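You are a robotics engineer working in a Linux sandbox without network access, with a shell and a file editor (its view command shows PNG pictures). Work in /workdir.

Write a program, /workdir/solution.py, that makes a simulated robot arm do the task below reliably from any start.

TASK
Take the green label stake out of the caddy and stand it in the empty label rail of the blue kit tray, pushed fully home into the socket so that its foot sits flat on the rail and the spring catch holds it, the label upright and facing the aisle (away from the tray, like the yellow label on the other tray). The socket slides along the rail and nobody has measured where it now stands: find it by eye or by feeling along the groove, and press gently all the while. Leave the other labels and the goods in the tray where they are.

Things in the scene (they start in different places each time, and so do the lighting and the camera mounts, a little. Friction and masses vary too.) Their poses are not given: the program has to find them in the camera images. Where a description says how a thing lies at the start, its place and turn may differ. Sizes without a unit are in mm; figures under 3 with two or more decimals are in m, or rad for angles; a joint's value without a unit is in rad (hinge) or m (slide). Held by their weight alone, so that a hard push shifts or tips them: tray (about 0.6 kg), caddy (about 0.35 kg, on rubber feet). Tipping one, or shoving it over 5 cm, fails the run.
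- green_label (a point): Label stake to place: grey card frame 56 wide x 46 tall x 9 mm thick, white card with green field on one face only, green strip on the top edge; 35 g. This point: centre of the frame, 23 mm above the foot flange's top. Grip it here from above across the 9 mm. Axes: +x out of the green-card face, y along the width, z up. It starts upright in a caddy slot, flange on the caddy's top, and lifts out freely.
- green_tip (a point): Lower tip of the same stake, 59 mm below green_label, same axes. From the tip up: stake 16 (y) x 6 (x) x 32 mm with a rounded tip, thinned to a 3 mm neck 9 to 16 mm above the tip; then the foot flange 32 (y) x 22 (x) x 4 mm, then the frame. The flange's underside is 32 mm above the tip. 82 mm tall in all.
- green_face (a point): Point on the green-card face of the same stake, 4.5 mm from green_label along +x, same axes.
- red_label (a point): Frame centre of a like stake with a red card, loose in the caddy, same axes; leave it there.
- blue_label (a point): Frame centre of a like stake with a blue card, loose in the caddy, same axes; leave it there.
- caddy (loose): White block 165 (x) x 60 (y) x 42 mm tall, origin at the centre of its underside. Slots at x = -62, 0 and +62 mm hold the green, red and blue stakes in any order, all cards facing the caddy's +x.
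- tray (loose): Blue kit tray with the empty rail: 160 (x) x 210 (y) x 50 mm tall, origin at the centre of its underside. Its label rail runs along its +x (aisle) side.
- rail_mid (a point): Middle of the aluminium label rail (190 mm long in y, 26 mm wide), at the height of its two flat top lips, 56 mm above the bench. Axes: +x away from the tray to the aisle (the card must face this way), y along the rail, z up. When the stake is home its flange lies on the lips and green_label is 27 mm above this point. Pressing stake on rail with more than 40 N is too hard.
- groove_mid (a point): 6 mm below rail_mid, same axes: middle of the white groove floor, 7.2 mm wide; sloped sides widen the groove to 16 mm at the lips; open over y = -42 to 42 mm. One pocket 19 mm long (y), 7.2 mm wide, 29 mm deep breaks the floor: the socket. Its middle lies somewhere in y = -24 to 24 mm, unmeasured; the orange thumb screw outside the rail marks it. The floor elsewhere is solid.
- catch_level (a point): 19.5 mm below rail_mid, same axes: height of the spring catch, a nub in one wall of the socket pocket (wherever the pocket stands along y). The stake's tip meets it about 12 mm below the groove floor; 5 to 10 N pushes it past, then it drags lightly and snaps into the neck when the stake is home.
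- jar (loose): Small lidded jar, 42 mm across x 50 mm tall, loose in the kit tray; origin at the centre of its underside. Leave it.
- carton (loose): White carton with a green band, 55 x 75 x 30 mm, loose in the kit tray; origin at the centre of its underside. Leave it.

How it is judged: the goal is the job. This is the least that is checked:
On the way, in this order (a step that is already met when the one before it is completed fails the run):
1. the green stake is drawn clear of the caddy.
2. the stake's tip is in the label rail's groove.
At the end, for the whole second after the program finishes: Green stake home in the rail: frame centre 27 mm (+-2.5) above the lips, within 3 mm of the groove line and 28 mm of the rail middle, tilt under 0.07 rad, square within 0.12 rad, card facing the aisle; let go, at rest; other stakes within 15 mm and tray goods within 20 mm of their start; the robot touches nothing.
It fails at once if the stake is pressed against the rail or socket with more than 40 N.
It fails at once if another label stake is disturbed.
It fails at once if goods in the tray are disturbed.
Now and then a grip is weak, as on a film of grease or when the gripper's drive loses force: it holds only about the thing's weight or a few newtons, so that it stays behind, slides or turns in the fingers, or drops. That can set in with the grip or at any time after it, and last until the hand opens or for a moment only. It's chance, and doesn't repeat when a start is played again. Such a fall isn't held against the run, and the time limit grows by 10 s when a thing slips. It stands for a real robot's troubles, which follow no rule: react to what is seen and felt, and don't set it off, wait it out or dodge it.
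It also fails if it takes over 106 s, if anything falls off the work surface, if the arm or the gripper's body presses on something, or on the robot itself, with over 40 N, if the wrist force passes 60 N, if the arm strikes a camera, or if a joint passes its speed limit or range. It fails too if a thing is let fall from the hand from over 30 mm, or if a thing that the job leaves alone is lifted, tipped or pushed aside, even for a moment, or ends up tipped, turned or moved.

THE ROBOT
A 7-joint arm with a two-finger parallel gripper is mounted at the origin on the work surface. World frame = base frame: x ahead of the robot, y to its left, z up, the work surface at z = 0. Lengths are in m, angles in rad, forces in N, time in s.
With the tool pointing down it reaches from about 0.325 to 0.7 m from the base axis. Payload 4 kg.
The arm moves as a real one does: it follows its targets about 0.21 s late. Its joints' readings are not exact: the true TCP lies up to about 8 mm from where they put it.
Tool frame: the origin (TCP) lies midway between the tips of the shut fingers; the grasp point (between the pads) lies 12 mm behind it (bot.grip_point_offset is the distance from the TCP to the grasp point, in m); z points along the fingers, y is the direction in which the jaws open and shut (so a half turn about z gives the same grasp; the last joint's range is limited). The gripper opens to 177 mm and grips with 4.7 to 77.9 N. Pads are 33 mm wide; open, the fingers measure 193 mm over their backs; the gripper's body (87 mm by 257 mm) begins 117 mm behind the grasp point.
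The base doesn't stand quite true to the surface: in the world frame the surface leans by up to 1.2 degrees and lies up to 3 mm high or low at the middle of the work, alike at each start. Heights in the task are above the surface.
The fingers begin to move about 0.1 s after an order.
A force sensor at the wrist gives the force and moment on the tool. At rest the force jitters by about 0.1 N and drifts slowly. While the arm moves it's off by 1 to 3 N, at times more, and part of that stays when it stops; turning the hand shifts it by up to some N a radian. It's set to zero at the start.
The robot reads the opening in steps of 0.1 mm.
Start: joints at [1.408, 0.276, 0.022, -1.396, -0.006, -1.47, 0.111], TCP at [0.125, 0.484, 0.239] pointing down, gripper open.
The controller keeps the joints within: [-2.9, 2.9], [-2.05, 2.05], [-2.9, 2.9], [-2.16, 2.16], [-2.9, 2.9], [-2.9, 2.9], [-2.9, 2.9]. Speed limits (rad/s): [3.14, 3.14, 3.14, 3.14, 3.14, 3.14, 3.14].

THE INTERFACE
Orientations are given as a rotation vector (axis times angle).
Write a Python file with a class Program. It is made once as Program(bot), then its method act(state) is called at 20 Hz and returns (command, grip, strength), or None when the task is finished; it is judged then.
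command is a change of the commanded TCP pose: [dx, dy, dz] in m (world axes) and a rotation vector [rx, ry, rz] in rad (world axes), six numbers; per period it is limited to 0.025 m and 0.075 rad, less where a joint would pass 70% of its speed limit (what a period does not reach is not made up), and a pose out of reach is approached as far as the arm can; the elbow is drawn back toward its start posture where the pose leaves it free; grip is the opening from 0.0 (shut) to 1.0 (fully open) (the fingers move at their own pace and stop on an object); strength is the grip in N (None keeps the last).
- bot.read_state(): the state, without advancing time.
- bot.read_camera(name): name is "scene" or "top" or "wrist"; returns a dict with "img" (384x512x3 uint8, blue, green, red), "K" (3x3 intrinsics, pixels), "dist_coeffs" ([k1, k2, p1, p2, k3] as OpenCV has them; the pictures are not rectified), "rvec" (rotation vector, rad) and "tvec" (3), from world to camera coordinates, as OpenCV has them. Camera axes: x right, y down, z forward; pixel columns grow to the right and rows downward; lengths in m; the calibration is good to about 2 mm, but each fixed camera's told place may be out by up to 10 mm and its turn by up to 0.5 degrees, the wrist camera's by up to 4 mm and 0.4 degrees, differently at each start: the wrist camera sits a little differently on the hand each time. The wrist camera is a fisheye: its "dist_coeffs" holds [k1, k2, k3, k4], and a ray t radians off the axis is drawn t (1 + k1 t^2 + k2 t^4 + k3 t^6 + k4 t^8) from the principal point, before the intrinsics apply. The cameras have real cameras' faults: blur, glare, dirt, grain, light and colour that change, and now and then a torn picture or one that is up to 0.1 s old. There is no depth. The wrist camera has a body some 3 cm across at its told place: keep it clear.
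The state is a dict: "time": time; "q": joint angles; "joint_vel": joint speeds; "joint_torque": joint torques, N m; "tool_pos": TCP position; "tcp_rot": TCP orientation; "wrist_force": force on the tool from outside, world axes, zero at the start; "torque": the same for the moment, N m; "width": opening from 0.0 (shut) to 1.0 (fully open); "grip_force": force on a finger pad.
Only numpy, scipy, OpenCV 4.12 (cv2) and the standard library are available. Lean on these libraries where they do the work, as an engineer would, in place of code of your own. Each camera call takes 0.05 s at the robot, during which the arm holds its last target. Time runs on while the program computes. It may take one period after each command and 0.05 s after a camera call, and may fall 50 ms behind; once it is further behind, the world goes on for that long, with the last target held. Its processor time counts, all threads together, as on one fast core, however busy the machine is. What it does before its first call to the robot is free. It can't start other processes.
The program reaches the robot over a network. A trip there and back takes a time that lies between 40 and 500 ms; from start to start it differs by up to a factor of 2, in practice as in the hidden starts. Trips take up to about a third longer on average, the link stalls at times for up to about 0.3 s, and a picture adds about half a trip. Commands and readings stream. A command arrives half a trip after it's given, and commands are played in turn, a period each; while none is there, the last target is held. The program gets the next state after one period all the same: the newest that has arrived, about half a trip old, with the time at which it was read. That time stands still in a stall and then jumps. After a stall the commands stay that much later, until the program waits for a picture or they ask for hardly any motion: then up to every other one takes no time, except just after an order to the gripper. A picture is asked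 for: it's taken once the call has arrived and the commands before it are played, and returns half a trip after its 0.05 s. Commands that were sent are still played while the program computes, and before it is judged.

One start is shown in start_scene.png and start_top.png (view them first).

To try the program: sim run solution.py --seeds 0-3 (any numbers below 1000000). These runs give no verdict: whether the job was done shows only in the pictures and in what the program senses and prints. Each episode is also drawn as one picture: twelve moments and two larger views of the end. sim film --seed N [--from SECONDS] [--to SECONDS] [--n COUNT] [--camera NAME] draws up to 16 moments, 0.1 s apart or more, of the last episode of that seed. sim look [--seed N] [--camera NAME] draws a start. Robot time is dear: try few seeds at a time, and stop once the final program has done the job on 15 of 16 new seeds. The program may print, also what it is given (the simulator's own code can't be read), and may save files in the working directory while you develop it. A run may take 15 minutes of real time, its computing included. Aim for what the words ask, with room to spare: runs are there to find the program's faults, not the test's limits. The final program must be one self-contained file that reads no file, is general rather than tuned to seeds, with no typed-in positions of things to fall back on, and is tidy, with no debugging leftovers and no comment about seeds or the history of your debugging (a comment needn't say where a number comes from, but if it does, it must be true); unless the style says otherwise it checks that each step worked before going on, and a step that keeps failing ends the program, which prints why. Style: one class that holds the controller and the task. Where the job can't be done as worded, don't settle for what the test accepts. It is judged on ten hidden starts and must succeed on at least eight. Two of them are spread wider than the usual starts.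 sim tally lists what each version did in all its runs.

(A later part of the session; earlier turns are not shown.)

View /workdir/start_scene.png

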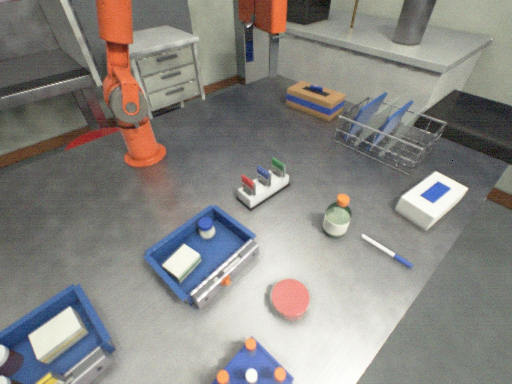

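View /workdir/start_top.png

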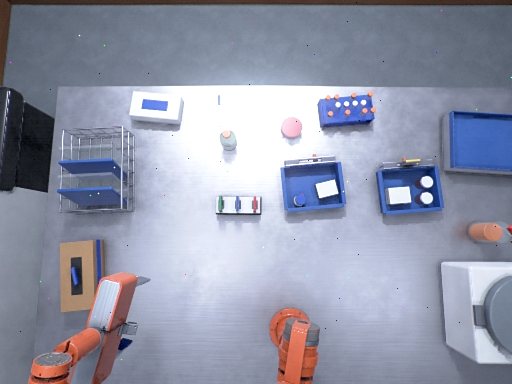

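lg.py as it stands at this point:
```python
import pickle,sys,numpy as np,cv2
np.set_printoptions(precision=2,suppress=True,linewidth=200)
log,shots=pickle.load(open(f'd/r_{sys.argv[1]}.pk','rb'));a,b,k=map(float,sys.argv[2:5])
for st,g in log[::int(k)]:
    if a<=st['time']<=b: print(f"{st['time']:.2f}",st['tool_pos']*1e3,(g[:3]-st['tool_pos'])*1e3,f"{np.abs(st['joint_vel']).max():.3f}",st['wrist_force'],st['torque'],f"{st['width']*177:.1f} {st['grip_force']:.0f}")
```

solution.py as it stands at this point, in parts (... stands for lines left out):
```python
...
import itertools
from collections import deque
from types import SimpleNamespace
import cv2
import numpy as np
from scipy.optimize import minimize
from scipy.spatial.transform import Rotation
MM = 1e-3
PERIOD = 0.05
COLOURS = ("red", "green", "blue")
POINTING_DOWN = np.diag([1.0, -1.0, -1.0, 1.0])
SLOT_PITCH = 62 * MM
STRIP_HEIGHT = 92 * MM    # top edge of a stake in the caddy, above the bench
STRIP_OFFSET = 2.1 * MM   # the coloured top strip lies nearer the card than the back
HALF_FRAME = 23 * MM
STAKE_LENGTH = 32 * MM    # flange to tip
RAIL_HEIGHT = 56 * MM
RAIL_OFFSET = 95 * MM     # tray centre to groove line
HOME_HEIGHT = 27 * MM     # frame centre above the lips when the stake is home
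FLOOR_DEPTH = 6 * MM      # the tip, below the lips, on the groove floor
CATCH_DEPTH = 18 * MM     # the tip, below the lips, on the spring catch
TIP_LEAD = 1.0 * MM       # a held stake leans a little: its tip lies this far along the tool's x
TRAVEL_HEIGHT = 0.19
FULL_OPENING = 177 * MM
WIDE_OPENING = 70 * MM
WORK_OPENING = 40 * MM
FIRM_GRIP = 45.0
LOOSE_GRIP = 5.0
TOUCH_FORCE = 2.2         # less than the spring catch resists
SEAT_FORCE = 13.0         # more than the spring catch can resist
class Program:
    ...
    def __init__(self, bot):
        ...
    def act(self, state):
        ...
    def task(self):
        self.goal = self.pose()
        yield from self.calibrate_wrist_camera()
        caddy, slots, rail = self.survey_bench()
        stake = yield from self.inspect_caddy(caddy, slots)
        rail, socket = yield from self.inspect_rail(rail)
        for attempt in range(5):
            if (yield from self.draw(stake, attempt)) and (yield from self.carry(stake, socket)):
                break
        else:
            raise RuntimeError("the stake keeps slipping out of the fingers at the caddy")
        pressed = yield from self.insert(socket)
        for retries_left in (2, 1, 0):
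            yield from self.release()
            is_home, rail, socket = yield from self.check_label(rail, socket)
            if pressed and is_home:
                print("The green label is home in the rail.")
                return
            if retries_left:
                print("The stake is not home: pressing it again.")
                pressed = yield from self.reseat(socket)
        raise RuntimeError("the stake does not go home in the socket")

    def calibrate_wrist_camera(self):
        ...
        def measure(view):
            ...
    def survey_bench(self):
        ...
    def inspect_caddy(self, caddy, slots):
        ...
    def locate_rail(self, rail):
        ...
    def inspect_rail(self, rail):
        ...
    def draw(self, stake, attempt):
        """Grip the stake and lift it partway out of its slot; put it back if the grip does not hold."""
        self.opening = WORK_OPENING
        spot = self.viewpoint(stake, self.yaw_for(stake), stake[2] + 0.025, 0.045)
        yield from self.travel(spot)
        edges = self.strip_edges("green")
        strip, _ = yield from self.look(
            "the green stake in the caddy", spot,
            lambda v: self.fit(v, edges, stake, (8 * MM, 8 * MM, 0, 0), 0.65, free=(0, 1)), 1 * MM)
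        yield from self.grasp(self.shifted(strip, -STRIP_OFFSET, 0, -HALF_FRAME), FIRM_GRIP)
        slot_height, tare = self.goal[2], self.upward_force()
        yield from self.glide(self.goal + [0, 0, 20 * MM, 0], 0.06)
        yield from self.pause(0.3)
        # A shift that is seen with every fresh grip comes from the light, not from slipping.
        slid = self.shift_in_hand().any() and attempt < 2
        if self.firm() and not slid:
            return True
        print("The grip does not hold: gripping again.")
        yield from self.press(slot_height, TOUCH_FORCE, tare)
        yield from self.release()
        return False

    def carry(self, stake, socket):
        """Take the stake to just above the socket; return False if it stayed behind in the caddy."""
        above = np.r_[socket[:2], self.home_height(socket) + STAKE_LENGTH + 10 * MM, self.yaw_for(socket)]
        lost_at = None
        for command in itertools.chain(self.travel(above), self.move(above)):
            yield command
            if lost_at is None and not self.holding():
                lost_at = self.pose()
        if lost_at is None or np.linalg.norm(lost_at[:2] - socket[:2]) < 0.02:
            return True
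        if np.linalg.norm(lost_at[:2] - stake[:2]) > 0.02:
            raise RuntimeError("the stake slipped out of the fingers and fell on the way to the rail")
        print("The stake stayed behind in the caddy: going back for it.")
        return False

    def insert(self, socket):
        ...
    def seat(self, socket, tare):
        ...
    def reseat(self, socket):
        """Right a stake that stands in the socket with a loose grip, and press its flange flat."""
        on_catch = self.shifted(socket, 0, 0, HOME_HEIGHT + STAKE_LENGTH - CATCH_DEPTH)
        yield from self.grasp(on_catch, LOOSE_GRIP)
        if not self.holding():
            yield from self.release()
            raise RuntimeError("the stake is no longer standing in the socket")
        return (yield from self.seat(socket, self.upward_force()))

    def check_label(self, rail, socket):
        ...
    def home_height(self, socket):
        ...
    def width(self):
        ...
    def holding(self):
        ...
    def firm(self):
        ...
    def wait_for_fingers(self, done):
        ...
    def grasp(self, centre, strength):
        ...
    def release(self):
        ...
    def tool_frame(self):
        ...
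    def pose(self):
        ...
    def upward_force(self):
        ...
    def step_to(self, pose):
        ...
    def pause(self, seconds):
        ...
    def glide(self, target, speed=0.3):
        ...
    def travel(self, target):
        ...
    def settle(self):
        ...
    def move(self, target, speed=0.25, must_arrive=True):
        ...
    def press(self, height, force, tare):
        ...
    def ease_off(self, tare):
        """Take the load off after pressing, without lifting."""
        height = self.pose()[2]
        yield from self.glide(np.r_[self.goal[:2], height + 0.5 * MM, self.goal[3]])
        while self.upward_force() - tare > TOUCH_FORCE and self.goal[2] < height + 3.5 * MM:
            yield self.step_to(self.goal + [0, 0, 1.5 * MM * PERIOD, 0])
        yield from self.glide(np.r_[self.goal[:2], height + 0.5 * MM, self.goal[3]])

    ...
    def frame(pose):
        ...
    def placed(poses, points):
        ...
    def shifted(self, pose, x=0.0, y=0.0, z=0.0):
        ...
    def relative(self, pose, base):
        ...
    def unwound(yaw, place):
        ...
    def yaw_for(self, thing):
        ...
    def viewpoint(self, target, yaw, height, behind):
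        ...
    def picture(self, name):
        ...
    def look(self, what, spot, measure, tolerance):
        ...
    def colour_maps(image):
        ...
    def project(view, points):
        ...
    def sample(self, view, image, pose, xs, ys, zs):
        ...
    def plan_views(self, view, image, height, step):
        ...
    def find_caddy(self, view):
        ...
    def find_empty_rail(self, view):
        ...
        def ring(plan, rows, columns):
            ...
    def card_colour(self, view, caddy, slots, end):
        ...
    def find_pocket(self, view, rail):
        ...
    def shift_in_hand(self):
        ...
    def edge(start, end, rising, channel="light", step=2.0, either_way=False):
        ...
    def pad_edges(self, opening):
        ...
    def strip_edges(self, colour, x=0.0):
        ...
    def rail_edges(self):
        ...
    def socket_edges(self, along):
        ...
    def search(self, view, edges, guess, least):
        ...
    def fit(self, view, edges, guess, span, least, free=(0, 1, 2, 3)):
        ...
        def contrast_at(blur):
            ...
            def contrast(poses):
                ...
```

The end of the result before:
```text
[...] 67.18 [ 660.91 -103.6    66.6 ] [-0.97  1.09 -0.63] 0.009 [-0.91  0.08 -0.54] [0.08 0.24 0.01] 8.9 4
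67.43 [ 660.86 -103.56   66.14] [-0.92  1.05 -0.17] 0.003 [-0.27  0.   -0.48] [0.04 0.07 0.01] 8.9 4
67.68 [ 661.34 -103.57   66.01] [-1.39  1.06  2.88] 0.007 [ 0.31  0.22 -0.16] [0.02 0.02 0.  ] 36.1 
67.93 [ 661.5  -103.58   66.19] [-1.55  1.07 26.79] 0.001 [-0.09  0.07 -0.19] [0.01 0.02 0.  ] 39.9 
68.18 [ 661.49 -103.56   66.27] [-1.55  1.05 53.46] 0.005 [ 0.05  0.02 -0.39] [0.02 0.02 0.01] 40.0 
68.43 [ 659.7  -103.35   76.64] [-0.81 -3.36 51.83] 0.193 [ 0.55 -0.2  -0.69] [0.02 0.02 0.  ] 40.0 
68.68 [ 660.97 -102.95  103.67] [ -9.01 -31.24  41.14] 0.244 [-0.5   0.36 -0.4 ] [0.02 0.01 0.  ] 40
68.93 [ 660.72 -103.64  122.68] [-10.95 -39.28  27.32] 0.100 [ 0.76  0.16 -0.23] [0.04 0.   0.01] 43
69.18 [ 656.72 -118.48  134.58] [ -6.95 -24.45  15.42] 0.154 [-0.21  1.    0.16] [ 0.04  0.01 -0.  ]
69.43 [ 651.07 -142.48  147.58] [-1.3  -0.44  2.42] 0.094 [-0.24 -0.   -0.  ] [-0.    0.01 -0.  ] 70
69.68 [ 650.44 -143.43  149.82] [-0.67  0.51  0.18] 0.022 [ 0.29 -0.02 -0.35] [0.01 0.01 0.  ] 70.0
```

```bash
cd /workdir; python3 - <<'E'
s=open('solution.py').read()
def between(a,b,new):
    global s
    i=s.index(a);j=s.index(b,i);s=s[:i]+new+s[j:]
def rep(a,b):
    global s
    assert s.count(a)==1,a
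    s=s.replace(a,b)
rep('''1.5 * MM * PERIOD, 0])
        yield from self.glide(np.r_[self.goal[:2], height + 0.5 * MM, self.goal[3]])''','''1.5 * MM * PERIOD, 0])
        yield from self.glide(np.r_[self.goal[:2], height, self.goal[3]])''')
between('''        if np.linalg.norm(lost_at[:2] - stake''','        return False\n\n    def insert','''        print("The stake slipped out of the fingers: looking for it in the caddy.")
''')
rep('def carry(self, stake, socket):','def carry(self, socket):')
rep('self.carry(stake, socket)','self.carry(socket)')
rep('return False if it stayed behind in the caddy','return False if it is lost before it gets there')
rep('''        yield from self.grasp(on_catch, LOOSE_GRIP)''','''        self.opening = 60 * MM
        yield from self.grasp(on_catch, LOOSE_GRIP)''')
rep("the stake keeps slipping out of the fingers at the caddy","the stake keeps slipping out of the fingers")
rep("        # A shift that is seen with every fresh grip comes from the light, not from slipping.\n","        # A shift seen again and again is taken for a trick of the light, and left to the sense of touch.\n")
open('solution.py','w').write(s)
E
awk 'length>120' solution.py; sim run solution.py --seeds 100-115 | tee o2.txt
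```

```text
seed 100: ran (52.58 s, 2.03 s of it while the program computed)
  peaks (forces smoothed over 0.04 s; joint_speed as a share of its limit): {'wrist_N': 16.17, 'joint_speed': 0.37}
  printed:
    The green label is home in the rail.
seed 101: ran (51.24 s, 1.91 s of it while the program computed)
  peaks (forces smoothed over 0.04 s; joint_speed as a share of its limit): {'wrist_N': 15.16, 'joint_speed': 0.4}
  printed:
    The green label is home in the rail.
seed 102: ran (51.39 s, 2.12 s of it while the program computed)
  peaks (forces smoothed over 0.04 s; joint_speed as a share of its limit): {'wrist_N': 17.25, 'joint_speed': 0.41}
  printed:
    The green label is home in the rail.
seed 103: ran (53.04 s, 1.97 s of it while the program computed)
  peaks (forces smoothed over 0.04 s; joint_speed as a share of its limit): {'wrist_N': 16.33, 'joint_speed': 0.5}
  printed:
    The green label is home in the rail.
seed 104: ran (56.05 s, 2.12 s of it while the program computed)
  peaks (forces smoothed over 0.04 s; joint_speed as a share of its limit): {'wrist_N': 16.46, 'joint_speed': 0.43}
  printed:
    The green label is home in the rail.
seed 105: ran (50.17 s, 1.97 s of it while the program computed)
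  peaks (forces smoothed over 0.04 s; joint_speed as a share of its limit): {'wrist_N': 15.43, 'joint_speed': 0.6}
  printed:
    Giving up: the wrist camera does not show the green stake in the rail.
seed 106: ran (85.77 s, 2.02 s of it while the program computed)
  peaks (forces smoothed over 0.04 s; joint_speed as a share of its limit): {'wrist_N': 15.62, 'joint_speed': 0.51}
  printed:
    The grip does not hold: gripping again.
    The grip does not hold: gripping again.
    The green label is home in the rail.
seed 107: ran (48.49 s, 2.02 s of it while the program computed)
  peaks (forces smoothed over 0.04 s; joint_speed as a share of its limit): {'wrist_N': 16.86, 'joint_speed': 0.52}
  printed:
    The green label is home in the rail.
seed 108: ran (46.6 s, 2.12 s of it while the program computed)
  peaks (forces smoothed over 0.04 s; joint_speed as a share of its limit): {'wrist_N': 15.8, 'joint_speed': 0.53}
  printed:
    The green label is home in the rail.
seed 109: ran (53.85 s, 2.09 s of it while the program computed)
  peaks (forces smoothed over 0.04 s; joint_speed as a share of its limit): {'wrist_N': 17.94, 'joint_speed': 0.4}
  printed:
    The green label is home in the rail.
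seed 110: ran (47.78 s, 2.05 s of it while the program computed)
  peaks (forces smoothed over 0.04 s; joint_speed as a share of its limit): {'wrist_N': 16.49, 'joint_speed': 0.5}
  printed:
    The green label is home in the rail.
seed 111: ran (52.37 s, 2.13 s of it while the program computed)
  peaks (forces smoothed over 0.04 s; joint_speed as a share of its limit): {'wrist_N': 15.08, 'joint_speed': 0.51}
  printed:
    The green label is home in the rail.
seed 112: ran (52.99 s, 2.03 s of it while the program computed)
  peaks (forces smoothed over 0.04 s; joint_speed as a share of its limit): {'wrist_N': 15.65, 'joint_speed': 0.54}
  printed:
    The green label is home in the rail.
seed 113: ran (49.68 s, 1.97 s of it while the program computed)
  peaks (forces smoothed over 0.04 s; joint_speed as a share of its limit): {'wrist_N': 15.18, 'joint_speed': 0.35}
  printed:
    The green label is home in the rail.
seed 114: ran (48.36 s, 2.17 s of it while the program computed)
  peaks (forces smoothed over 0.04 s; joint_speed as a share of its limit): {'wrist_N': 17.63, 'joint_speed': 0.42}
  printed:
    The green label is home in the rail.
seed 115: ran (48.28 s, 2.1 s of it while the program computed)
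  peaks (forces smoothed over 0.04 s; joint_speed as a share of its limit): {'wrist_N': 14.82, 'joint_speed': 0.5}
  printed:
    The green label is home in the rail.
seed 100 drawn, picture: /workdir/pics/film_60_100.png
seed 101 drawn, picture: /workdir/pics/film_60_101.png
seed 102 drawn, picture: /workdir/pics/film_60_102.png
seed 103 drawn, picture: /workdir/pics/film_60_103.png
seed 104 drawn, picture: /workdir/pics/film_60_104.png
seed 105 drawn, picture: /workdir/pics/film_60_105.png
seed 106 drawn, picture: /workdir/pics/film_60_106.png
seed 107 drawn, picture: /workdir/pics/film_60_107.png
seed 108 drawn, picture: /workdir/pics/film_60_108.png
seed 109 drawn, picture: /workdir/pics/film_60_109.png
seed 110 drawn, picture: /workdir/pics/film_60_110.png
seed 111 drawn, picture: /workdir/pics/film_60_111.png
seed 112 drawn, picture: /workdir/pics/film_60_112.png
seed 113 drawn, picture: /workdir/pics/film_60_113.png
seed 114 drawn, picture: /workdir/pics/film_60_114.png
seed 115 drawn, picture: /workdir/pics/film_60_115.png
16 run
```

View /workdir/pics/film_60_105.png

```bash
cd /workdir; python3 -c "
import cv2,numpy as np
A=[]
for s in range(100,116):
    i=cv2.imread(f'pics/film_60_{s}.png');w=cv2.resize(i[730:990,200:420],None,fx=1.2,fy=1.2);t=cv2.resize(i[760:980,780:1080],(264,194));c=np.vstack([w,t]);cv2.putText(c,str(s),(5,20),0,.7,(0,0,255),2);A.append(c)
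A+=[A[0]*0]*2
cv2.imwrite('a.png',np.vstack([np.hstack(A[i:i+6]) for i in (0,6,12)]))"
```

View /workdir/a.png

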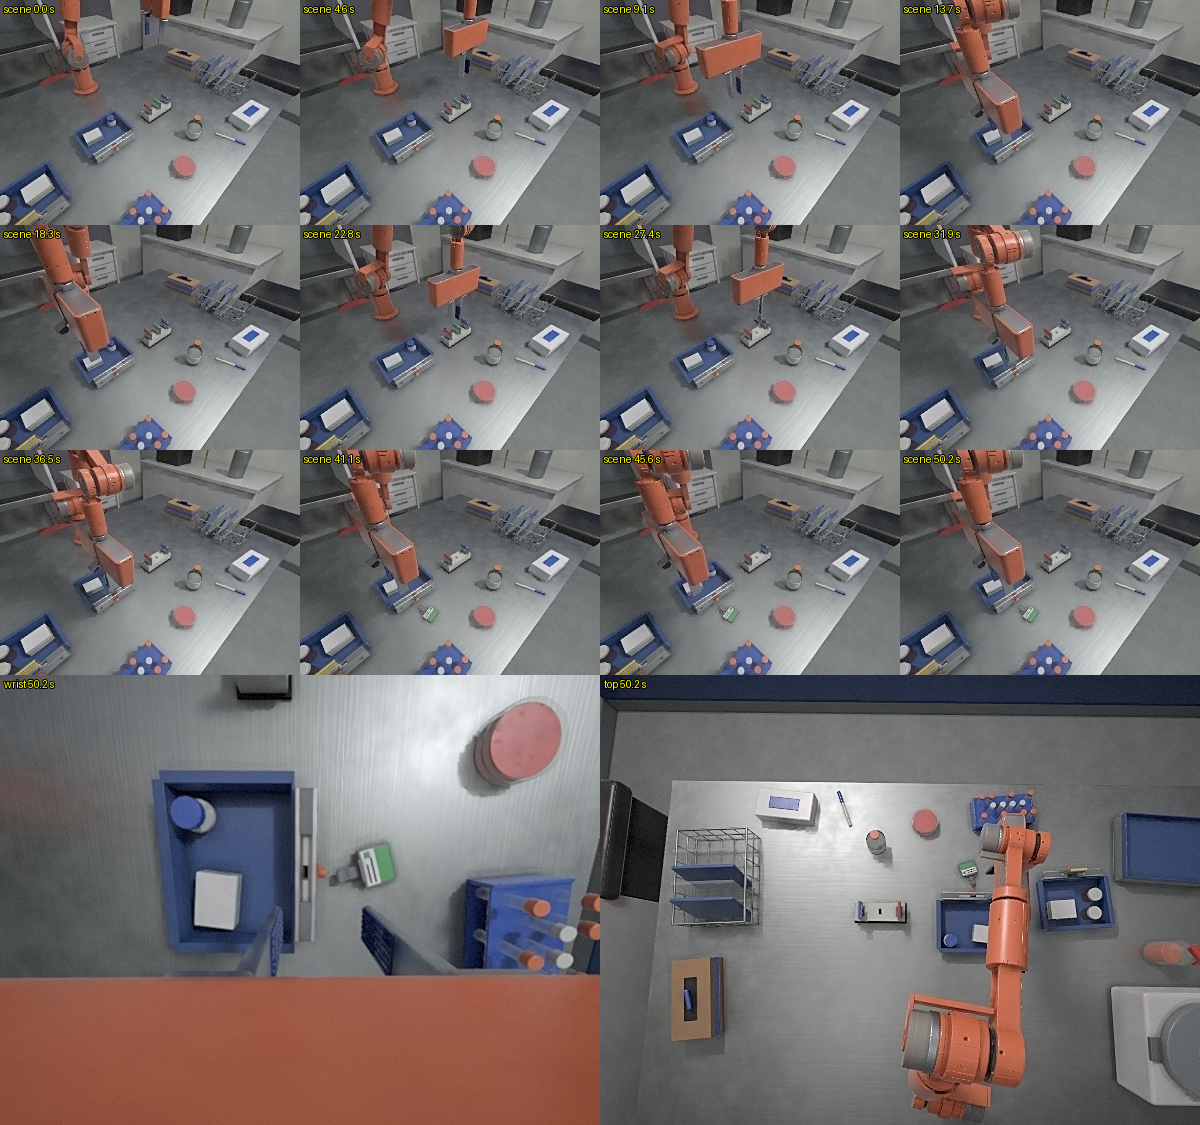

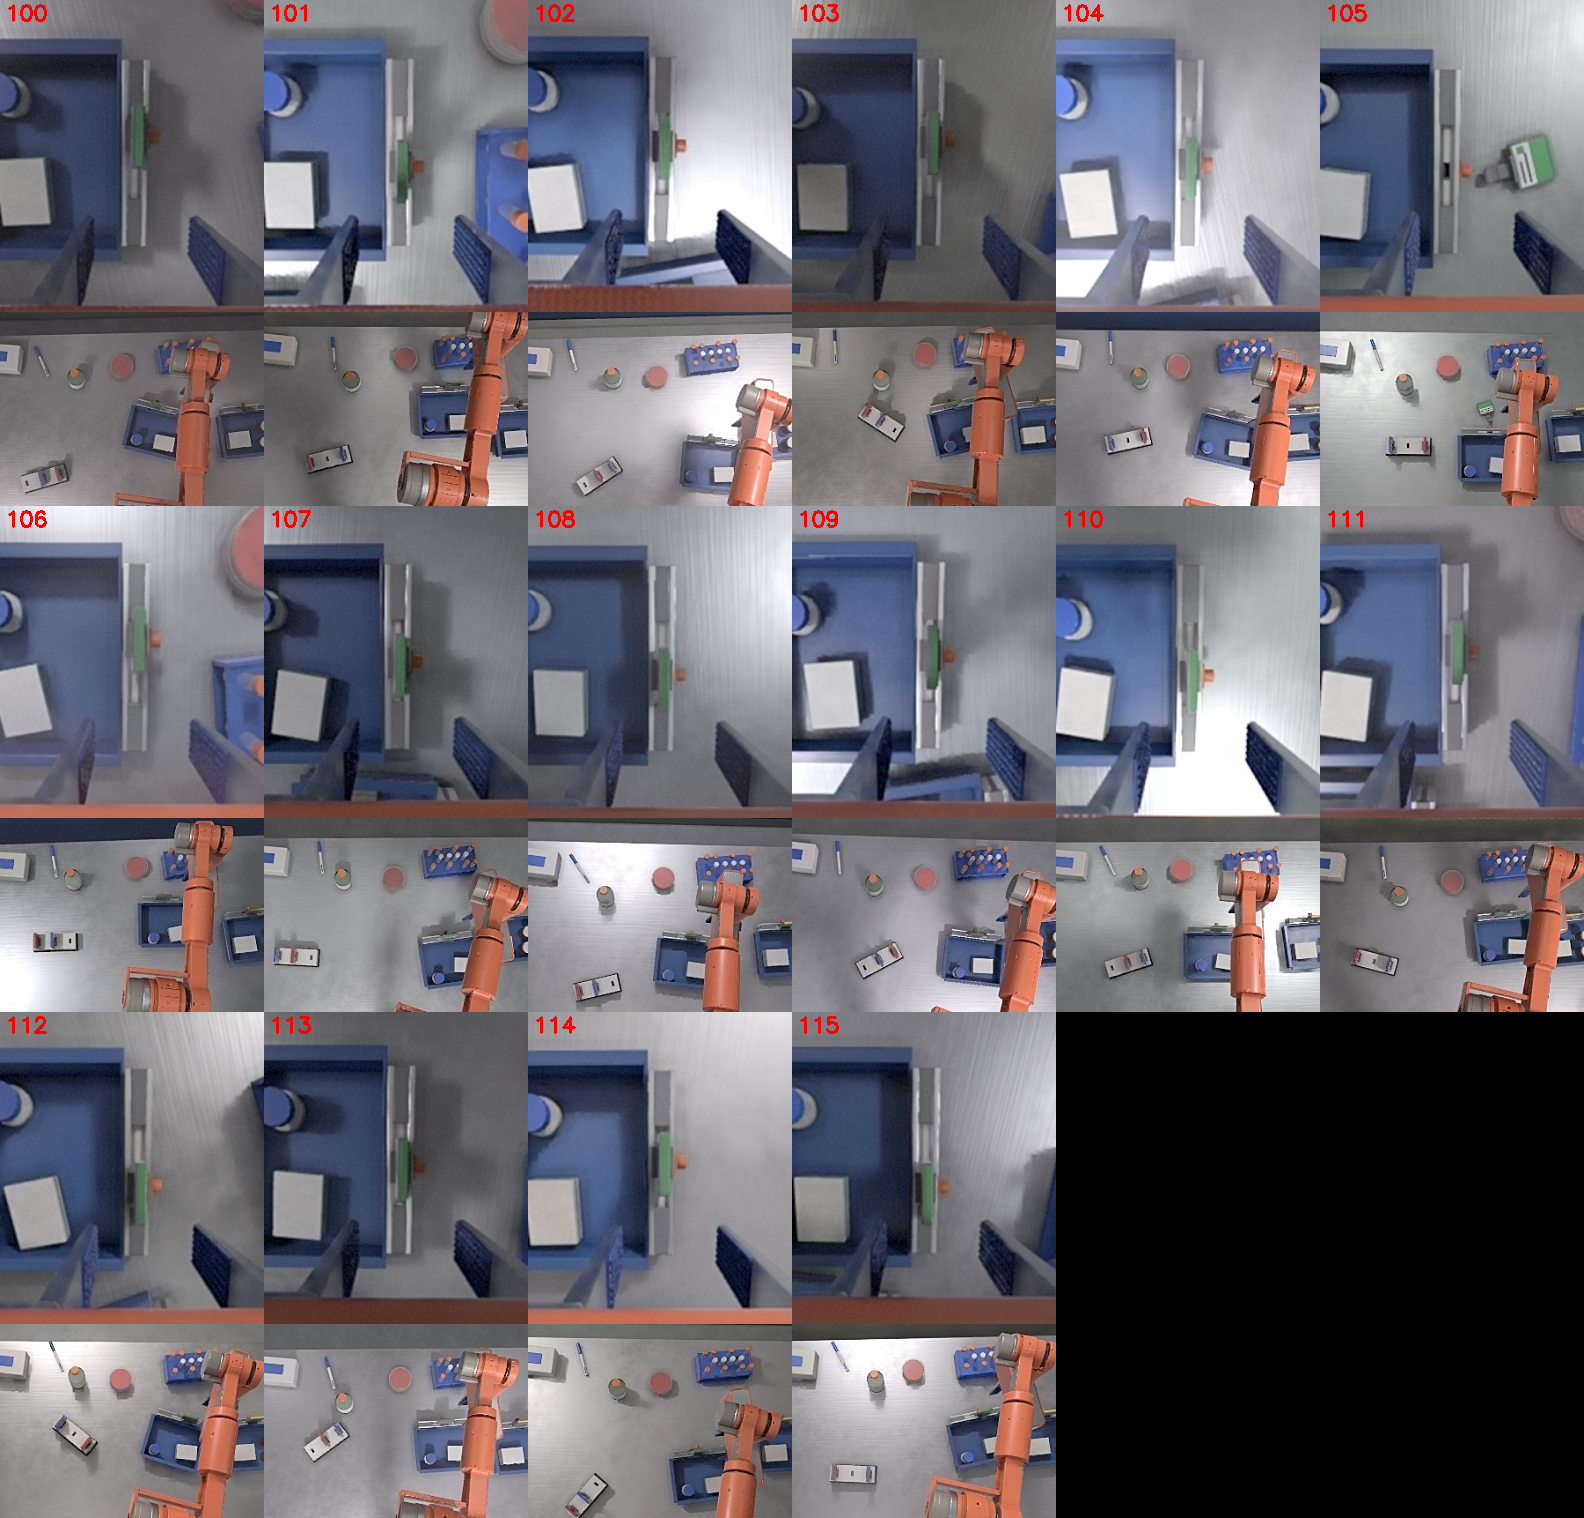

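```bash
cd /workdir; sim film --seed 105 --from 26 --to 41 --n 16 --camera wrist; sim film --seed 106 --from 24 --to 62 --n 16 --camera wrist
```

```text
picture: /workdir/pics/part_1_105.png
picture: /workdir/pics/part_2_106.png
```

View /workdir/pics/part_1_105.png

View /workdir/pics/part_2_106.png

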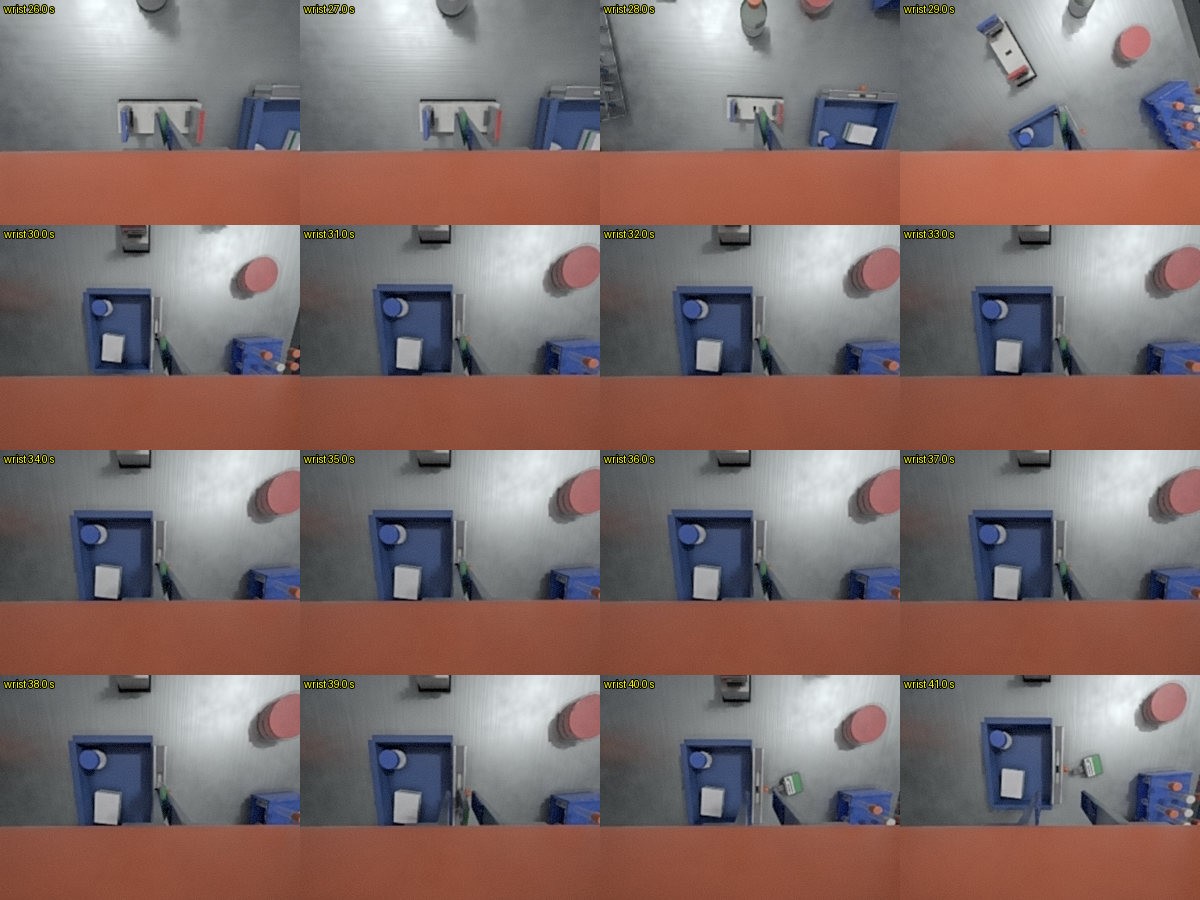

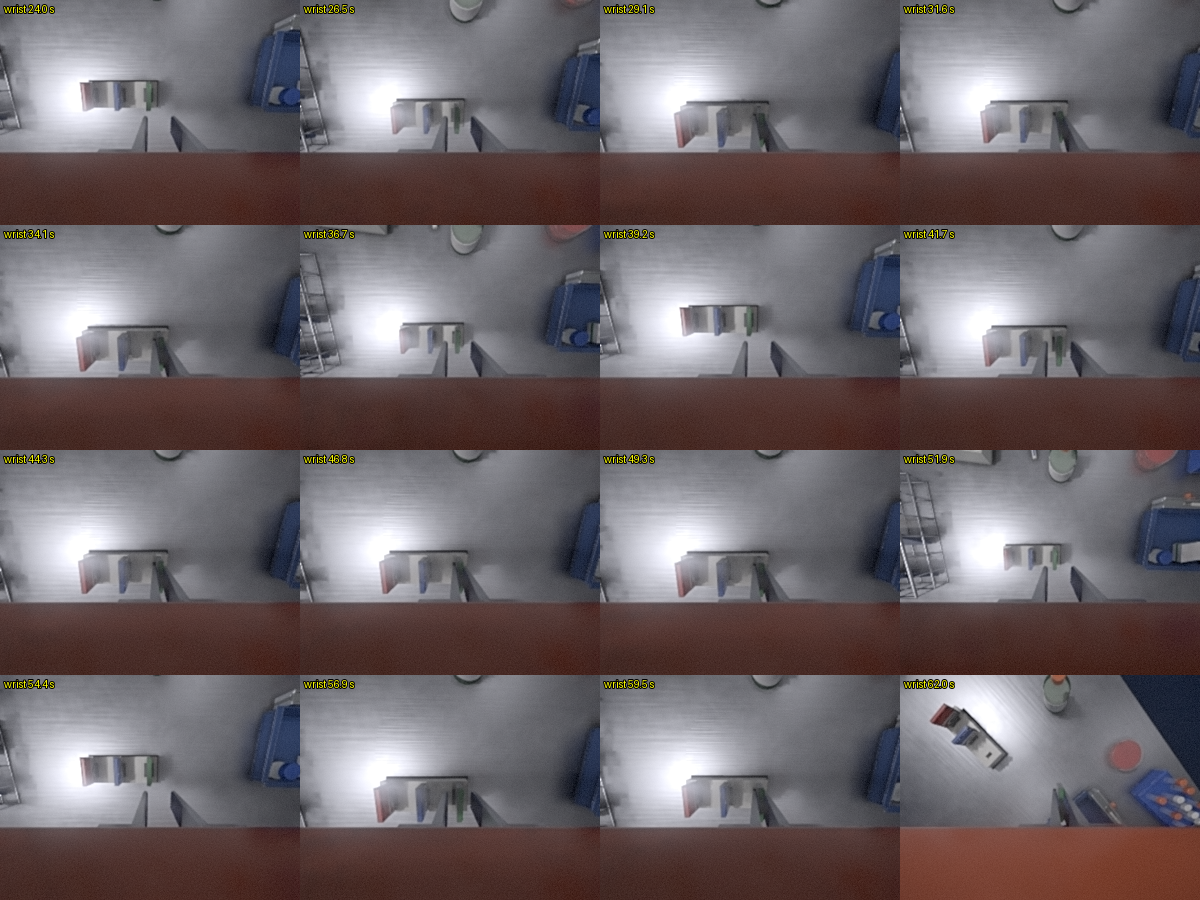

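```bash
cd /workdir; sim run dev.py --seeds 105-106 | grep -v drawn | tee o.txt; python3 lg.py $(grep LOG o.txt | head -1| awk '{print $2}') 30 40 4 | cut -c1-120
```

```text
seed 105: ran (76.88 s, 2.11 s of it while the program computed)
  peaks (forces smoothed over 0.04 s; joint_speed as a share of its limit): {'wrist_N': 15.18, 'joint_speed': 0.6}
  printed:
    1.3 the finger pads [ 2.6  3.9 -0.   4.3] 2
    6.8 the stakes in the caddy [ 475.1  192.1   89.7 1586.6] 2
    10.0 the stakes in the caddy [ 475.5  191.6   94.2 1586. ] 2
    14.6 the label rail [ 534.2 -103.9   51.8   15.7] 2
    17.1 the socket [ 534.5 -108.8   51.8   15.7] 2
    22.0 the green stake in the caddy [ 475.3  192.4   89.7 4728.2] 2
    26.6 hand [ -4.5 -20.7] [ -4.5  -4.4 -20.7] 45
    The grip does not hold: gripping again.
    30.3 press False 2.2 2.6 45
    35.3 the green stake in the caddy [ 475.4  191.8   89.7 4728.2] 2
    39.8 hand [ -4.8 -21.6] [ -4.8  -4.5 -21.6] 45
    The grip does not hold: gripping again.
    43.5 press False 2.2 2.6 45
    48.5 the green stake in the caddy [ 475.4  191.2   89.7 4728.2] 2
    53.0 hand [0. 0.] [-0.7 -2.1 -1.9] 45
    57.8 hand [ -4.7 -22. ] [ -4.7  -4.1 -22. ] 45
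    59.8 press False 2.2 2.7 45
    61.9 press True 13.0 44.5 45
    65.0 hand [0. 0.] [-1.5 -2.3 -5.7] 45
    66.3 rel [ 0.2 -4.9  0. ]
    68.7 the label rail [ 534.3 -104.1   52.1   14.1] 2
    Giving up: the wrist camera does not show the green stake in the rail.
    LOG 29347_27637
seed 106: ran (56.43 s, 1.97 s of it while the program computed)
  peaks (forces smoothed over 0.04 s; joint_speed as a share of its limit): {'wrist_N': 16.2, 'joint_speed': 0.51}
  printed:
    1.8 the finger pads [ 1.1  0.5 -0.5  0.2] 2
    7.6 the stakes in the caddy [ 522.9  320.5   90.7 1581.5] 2
    11.2 the stakes in the caddy [ 525.   321.    94.7 1584. ] 2
    16.6 the label rail [ 676.3 -117.3   51.8  -21.7] 2
    19.5 the socket [676.8 -95.   51.8 -21.7] 2
    25.2 the green stake in the caddy [ 525.6  259.    90.7 4723. ] 2
    30.1 hand [0. 0.] [-0.4 -2.1  1. ] 45
    35.6 hand [0. 0.] [-1.6 -2.4 -1.9] 45
    42.0 press False 2.2 3.1 45
    45.9 press True 13.0 20.4 45
    49.1 hand [0. 0.] [-1.7 -2.4 -2.2] 45
    50.5 rel [ 0.1 22.3  0. ]
    53.5 the label rail [ 677.  -117.5   51.6  -25.4] 2
    54.9 the green stake in the rail [679.6 -95.8  98.9 -20.4] 2
    54.9 rel [-0.  -0.5 -2.9]
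    The green label is home in the rail.
    LOG 29347_27638
2 run
30.04 [475.23 194.44  58.88] [-0.63  1.11 -3.33] 0.014 [ 1.8  -2.24 -0.6 ] [ 0.06  0.06 -0.05] 8.9 45
30.25 [475.25 194.34  57.7 ] [-0.64  1.2  -3.3 ] 0.013 [ 1.93 -2.85 -0.64] [ 0.08  0.07 -0.06] 8.9 45
30.44 [475.16 194.51  56.6 ] [-0.55  1.03 -2.2 ] 0.016 [ 2.17 -2.65 -0.65] [ 0.07  0.06 -0.06] 8.9 45
30.65 [475.16 194.5   55.4 ] [-0.55  1.04 -1.  ] 0.013 [ 2.22 -2.64 -0.48] [ 0.06  0.06 -0.07] 8.9 45
30.84 [475.22 194.5   54.79] [-0.61  1.05  0.37] 0.003 [ 1.89 -2.67 -0.19] [ 0.06  0.06 -0.06] 33.3 0
31.05 [475.2  194.47  54.62] [-0.59  1.08 15.33] 0.001 [ 2.07 -2.76 -0.1 ] [ 0.08  0.06 -0.07] 39.9 0
31.24 [475.2  194.45  54.6 ] [-0.59  1.09 38.68] 0.001 [ 2.02 -2.75 -0.08] [ 0.07  0.06 -0.07] 40.0 0
31.44 [472.49 193.05  57.  ] [ 2.12  2.5  54.48] 0.168 [ 0.95 -2.88 -0.83] [ 0.05  0.08 -0.07] 40.0 0
31.64 [474.37 194.2   77.  ] [ 0.24  1.34 42.22] 0.264 [ 2.35 -2.62 -0.4 ] [ 0.07  0.06 -0.06] 40.0 0
31.85 [474.88 195.08 100.06] [-0.27  0.46 47.78] 0.220 [ 2.24 -2.43  0.27] [ 0.06  0.07 -0.05] 40.0 0
32.04 [474.89 194.78 112.3 ] [-0.29  0.77 67.48] 0.136 [ 2.03 -2.19  0.08] [ 0.06  0.06 -0.05] 40.0 0
32.25 [474.94 194.51 130.59] [-1.36  0.48 59.41] 0.321 [ 2.52 -1.91 -0.77] [ 0.06  0.05 -0.05] 40.0 0
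32.44 [475.47 194.68 159.33] [-19.97  -9.42  30.67] 0.374 [ 2.02 -2.42  0.1 ] [ 0.07  0.05 -0.06] 40.0 0
32.64 [475.53 194.63 182.87] [-41.3  -20.79   7.13] 0.157 [ 2.39 -2.39  0.74] [ 0.07  0.04 -0.05] 40.0 0
32.84 [468.86 191.13 190.38] [-38.48 -19.38  -5.18] 0.237 [ 2.38 -2.09  0.57] [ 0.11  0.01 -0.07] 40.0 0
33.04 [448.76 179.1  191.22] [-18.38  -7.34 -34.53] 0.305 [ 1.91 -2.57  0.54] [ 0.05  0.08 -0.05] 40.0 0
33.24 [433.85 171.56 190.17] [ -3.46   0.2  -65.28] 0.152 [ 1.8  -3.01  0.15] [ 0.03  0.09 -0.06] 40.0 0
33.44 [431.99 171.1  176.38] [ -1.61   0.66 -61.67] 0.329 [ 1.66 -2.05  1.61] [ 0.04  0.06 -0.05] 40.0 0
33.65 [432.01 171.33 146.14] [ -1.63   0.43 -31.43] 0.398 [ 1.38 -2.83 -0.83] [ 0.06  0.07 -0.06] 40.0 0
33.85 [431.76 171.23 123.35] [-1.38  0.53 -8.64] 0.153 [ 1.94 -2.89 -0.63] [ 0.06  0.07 -0.06] 40.0 0
34.05 [431.43 170.94 116.7 ] [-1.05  0.82 -1.99] 0.026 [ 1.94 -2.07  0.03] [ 0.05  0.05 -0.04] 40.0 0
34.24 [431.19 170.81 115.35] [-0.81  0.95 -0.64] 0.005 [ 2.26 -2.58  0.14] [ 0.06  0.05 -0.06] 40.0 0
35.38 [430.93 170.68 114.85] [ 7.67  5.12 -0.14] 0.001 [ 2.48 -2.52  0.13] [ 0.06  0.06 -0.05] 40.0 0
35.59 [430.92 170.69 114.84] [30.93 16.56 -0.13] 0.001 [ 2.45 -2.61  0.1 ] [ 0.05  0.07 -0.06] 40.0 0
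35.79 [430.76 170.59 113.62] [44.61 23.32  1.09] 0.120 [ 0.75 -3.12  0.11] [-0.02  0.18 -0.06] 40.0 0
35.99 [447.59 179.74 114.35] [27.78 14.17 -4.41] 0.326 [ 2.66 -2.19 -0.25] [ 0.06  0.07 -0.05] 40.0 0
36.18 [467.25 189.6  114.25] [  8.12   4.31 -16.13] 0.228 [ 2.76 -2.14 -0.38] [ 0.09  0.02 -0.07] 40.0 0
36.38 [474.27 192.19 113.07] [  1.09   1.72 -30.05] 0.047 [ 2.18 -2.08  0.08] [ 0.07  0.03 -0.06] 40.0 0
36.59 [477.55 193.71 106.86] [ -2.18   0.2  -38.47] 0.126 [ 2.72 -2.13 -0.06] [ 0.09  0.03 -0.04] 40.0 0
36.78 [476.69 193.18  93.6 ] [ -1.33   0.73 -35.62] 0.177 [ 2.08 -2.63 -0.15] [ 0.05  0.05 -0.05] 40.0 0
36.99 [476.32 192.92  77.8 ] [ -0.95   0.99 -22.59] 0.177 [ 2.14 -2.51  0.03] [ 0.06  0.05 -0.05] 40.0 0
37.19 [476.27 192.56  64.83] [-0.91  1.34 -9.62] 0.129 [ 2.36 -1.81  0.65] [ 0.05  0.04 -0.05] 40.0 0
37.39 [476.07 192.62  57.5 ] [-0.7   1.29 -2.29] 0.047 [ 2.45 -2.48 -0.48] [ 0.07  0.08 -0.06] 40.0 0
37.58 [476.04 192.82  55.82] [-0.68  1.08 -0.61] 0.009 [ 2.23 -2.36 -0.08] [ 0.06  0.06 -0.06] 40.0 0
37.79 [475.98 192.86  55.5 ] [-1.26  2.08 -0.68] 0.001 [ 2.16 -2.58 -0.01] [ 0.06  0.06 -0.06] 40.0 0
37.99 [475.94 192.86  55.42] [-1.23  2.08 -0.6 ] 0.001 [ 2.02 -2.58  0.02] [ 0.06  0.06 -0.06] 40.0 0
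38.19 [475.62 193.33  55.2 ] [-0.91  1.62 -0.38] 0.017 [ 2.13 -2.46 -0.13] [ 0.07  0.07 -0.06] 38.6 0
38.38 [475.37 193.82  55.09] [-0.65  1.12 -0.27] 0.022 [ 2.34 -2.7  -0.37] [ 0.02  0.07 -0.05] 8.9 45
38.59 [475.37 193.82  55.07] [-0.65  1.12  1.83] 0.001 [ 2.34 -2.35  1.  ] [ 0.11  0.06 -0.05] 8.9 45
38.79 [475.37 193.85  55.08] [-0.65  1.1  12.69] 0.001 [ 2.59 -2.44  0.46] [ 0.06 -0.   -0.05] 8.9 45
38.98 [475.38 193.85  55.08] [-0.66  1.09 19.74] 0.001 [ 2.3  -2.67  0.61] [ 0.03  0.07 -0.05] 8.9 45
39.19 [473.24 193.42  58.1 ] [ 1.48  1.52 16.72] 0.138 [ 2.61 -2.78 -1.6 ] [ 0.11 -0.17 -0.05] 8.9 45
39.86 [475.09 193.75  74.83] [-0.37  1.19 -1.01] 0.004 [ 1.98 -2.49 -0.54] [ 0.06  0.06 -0.05] 8.9 45
```

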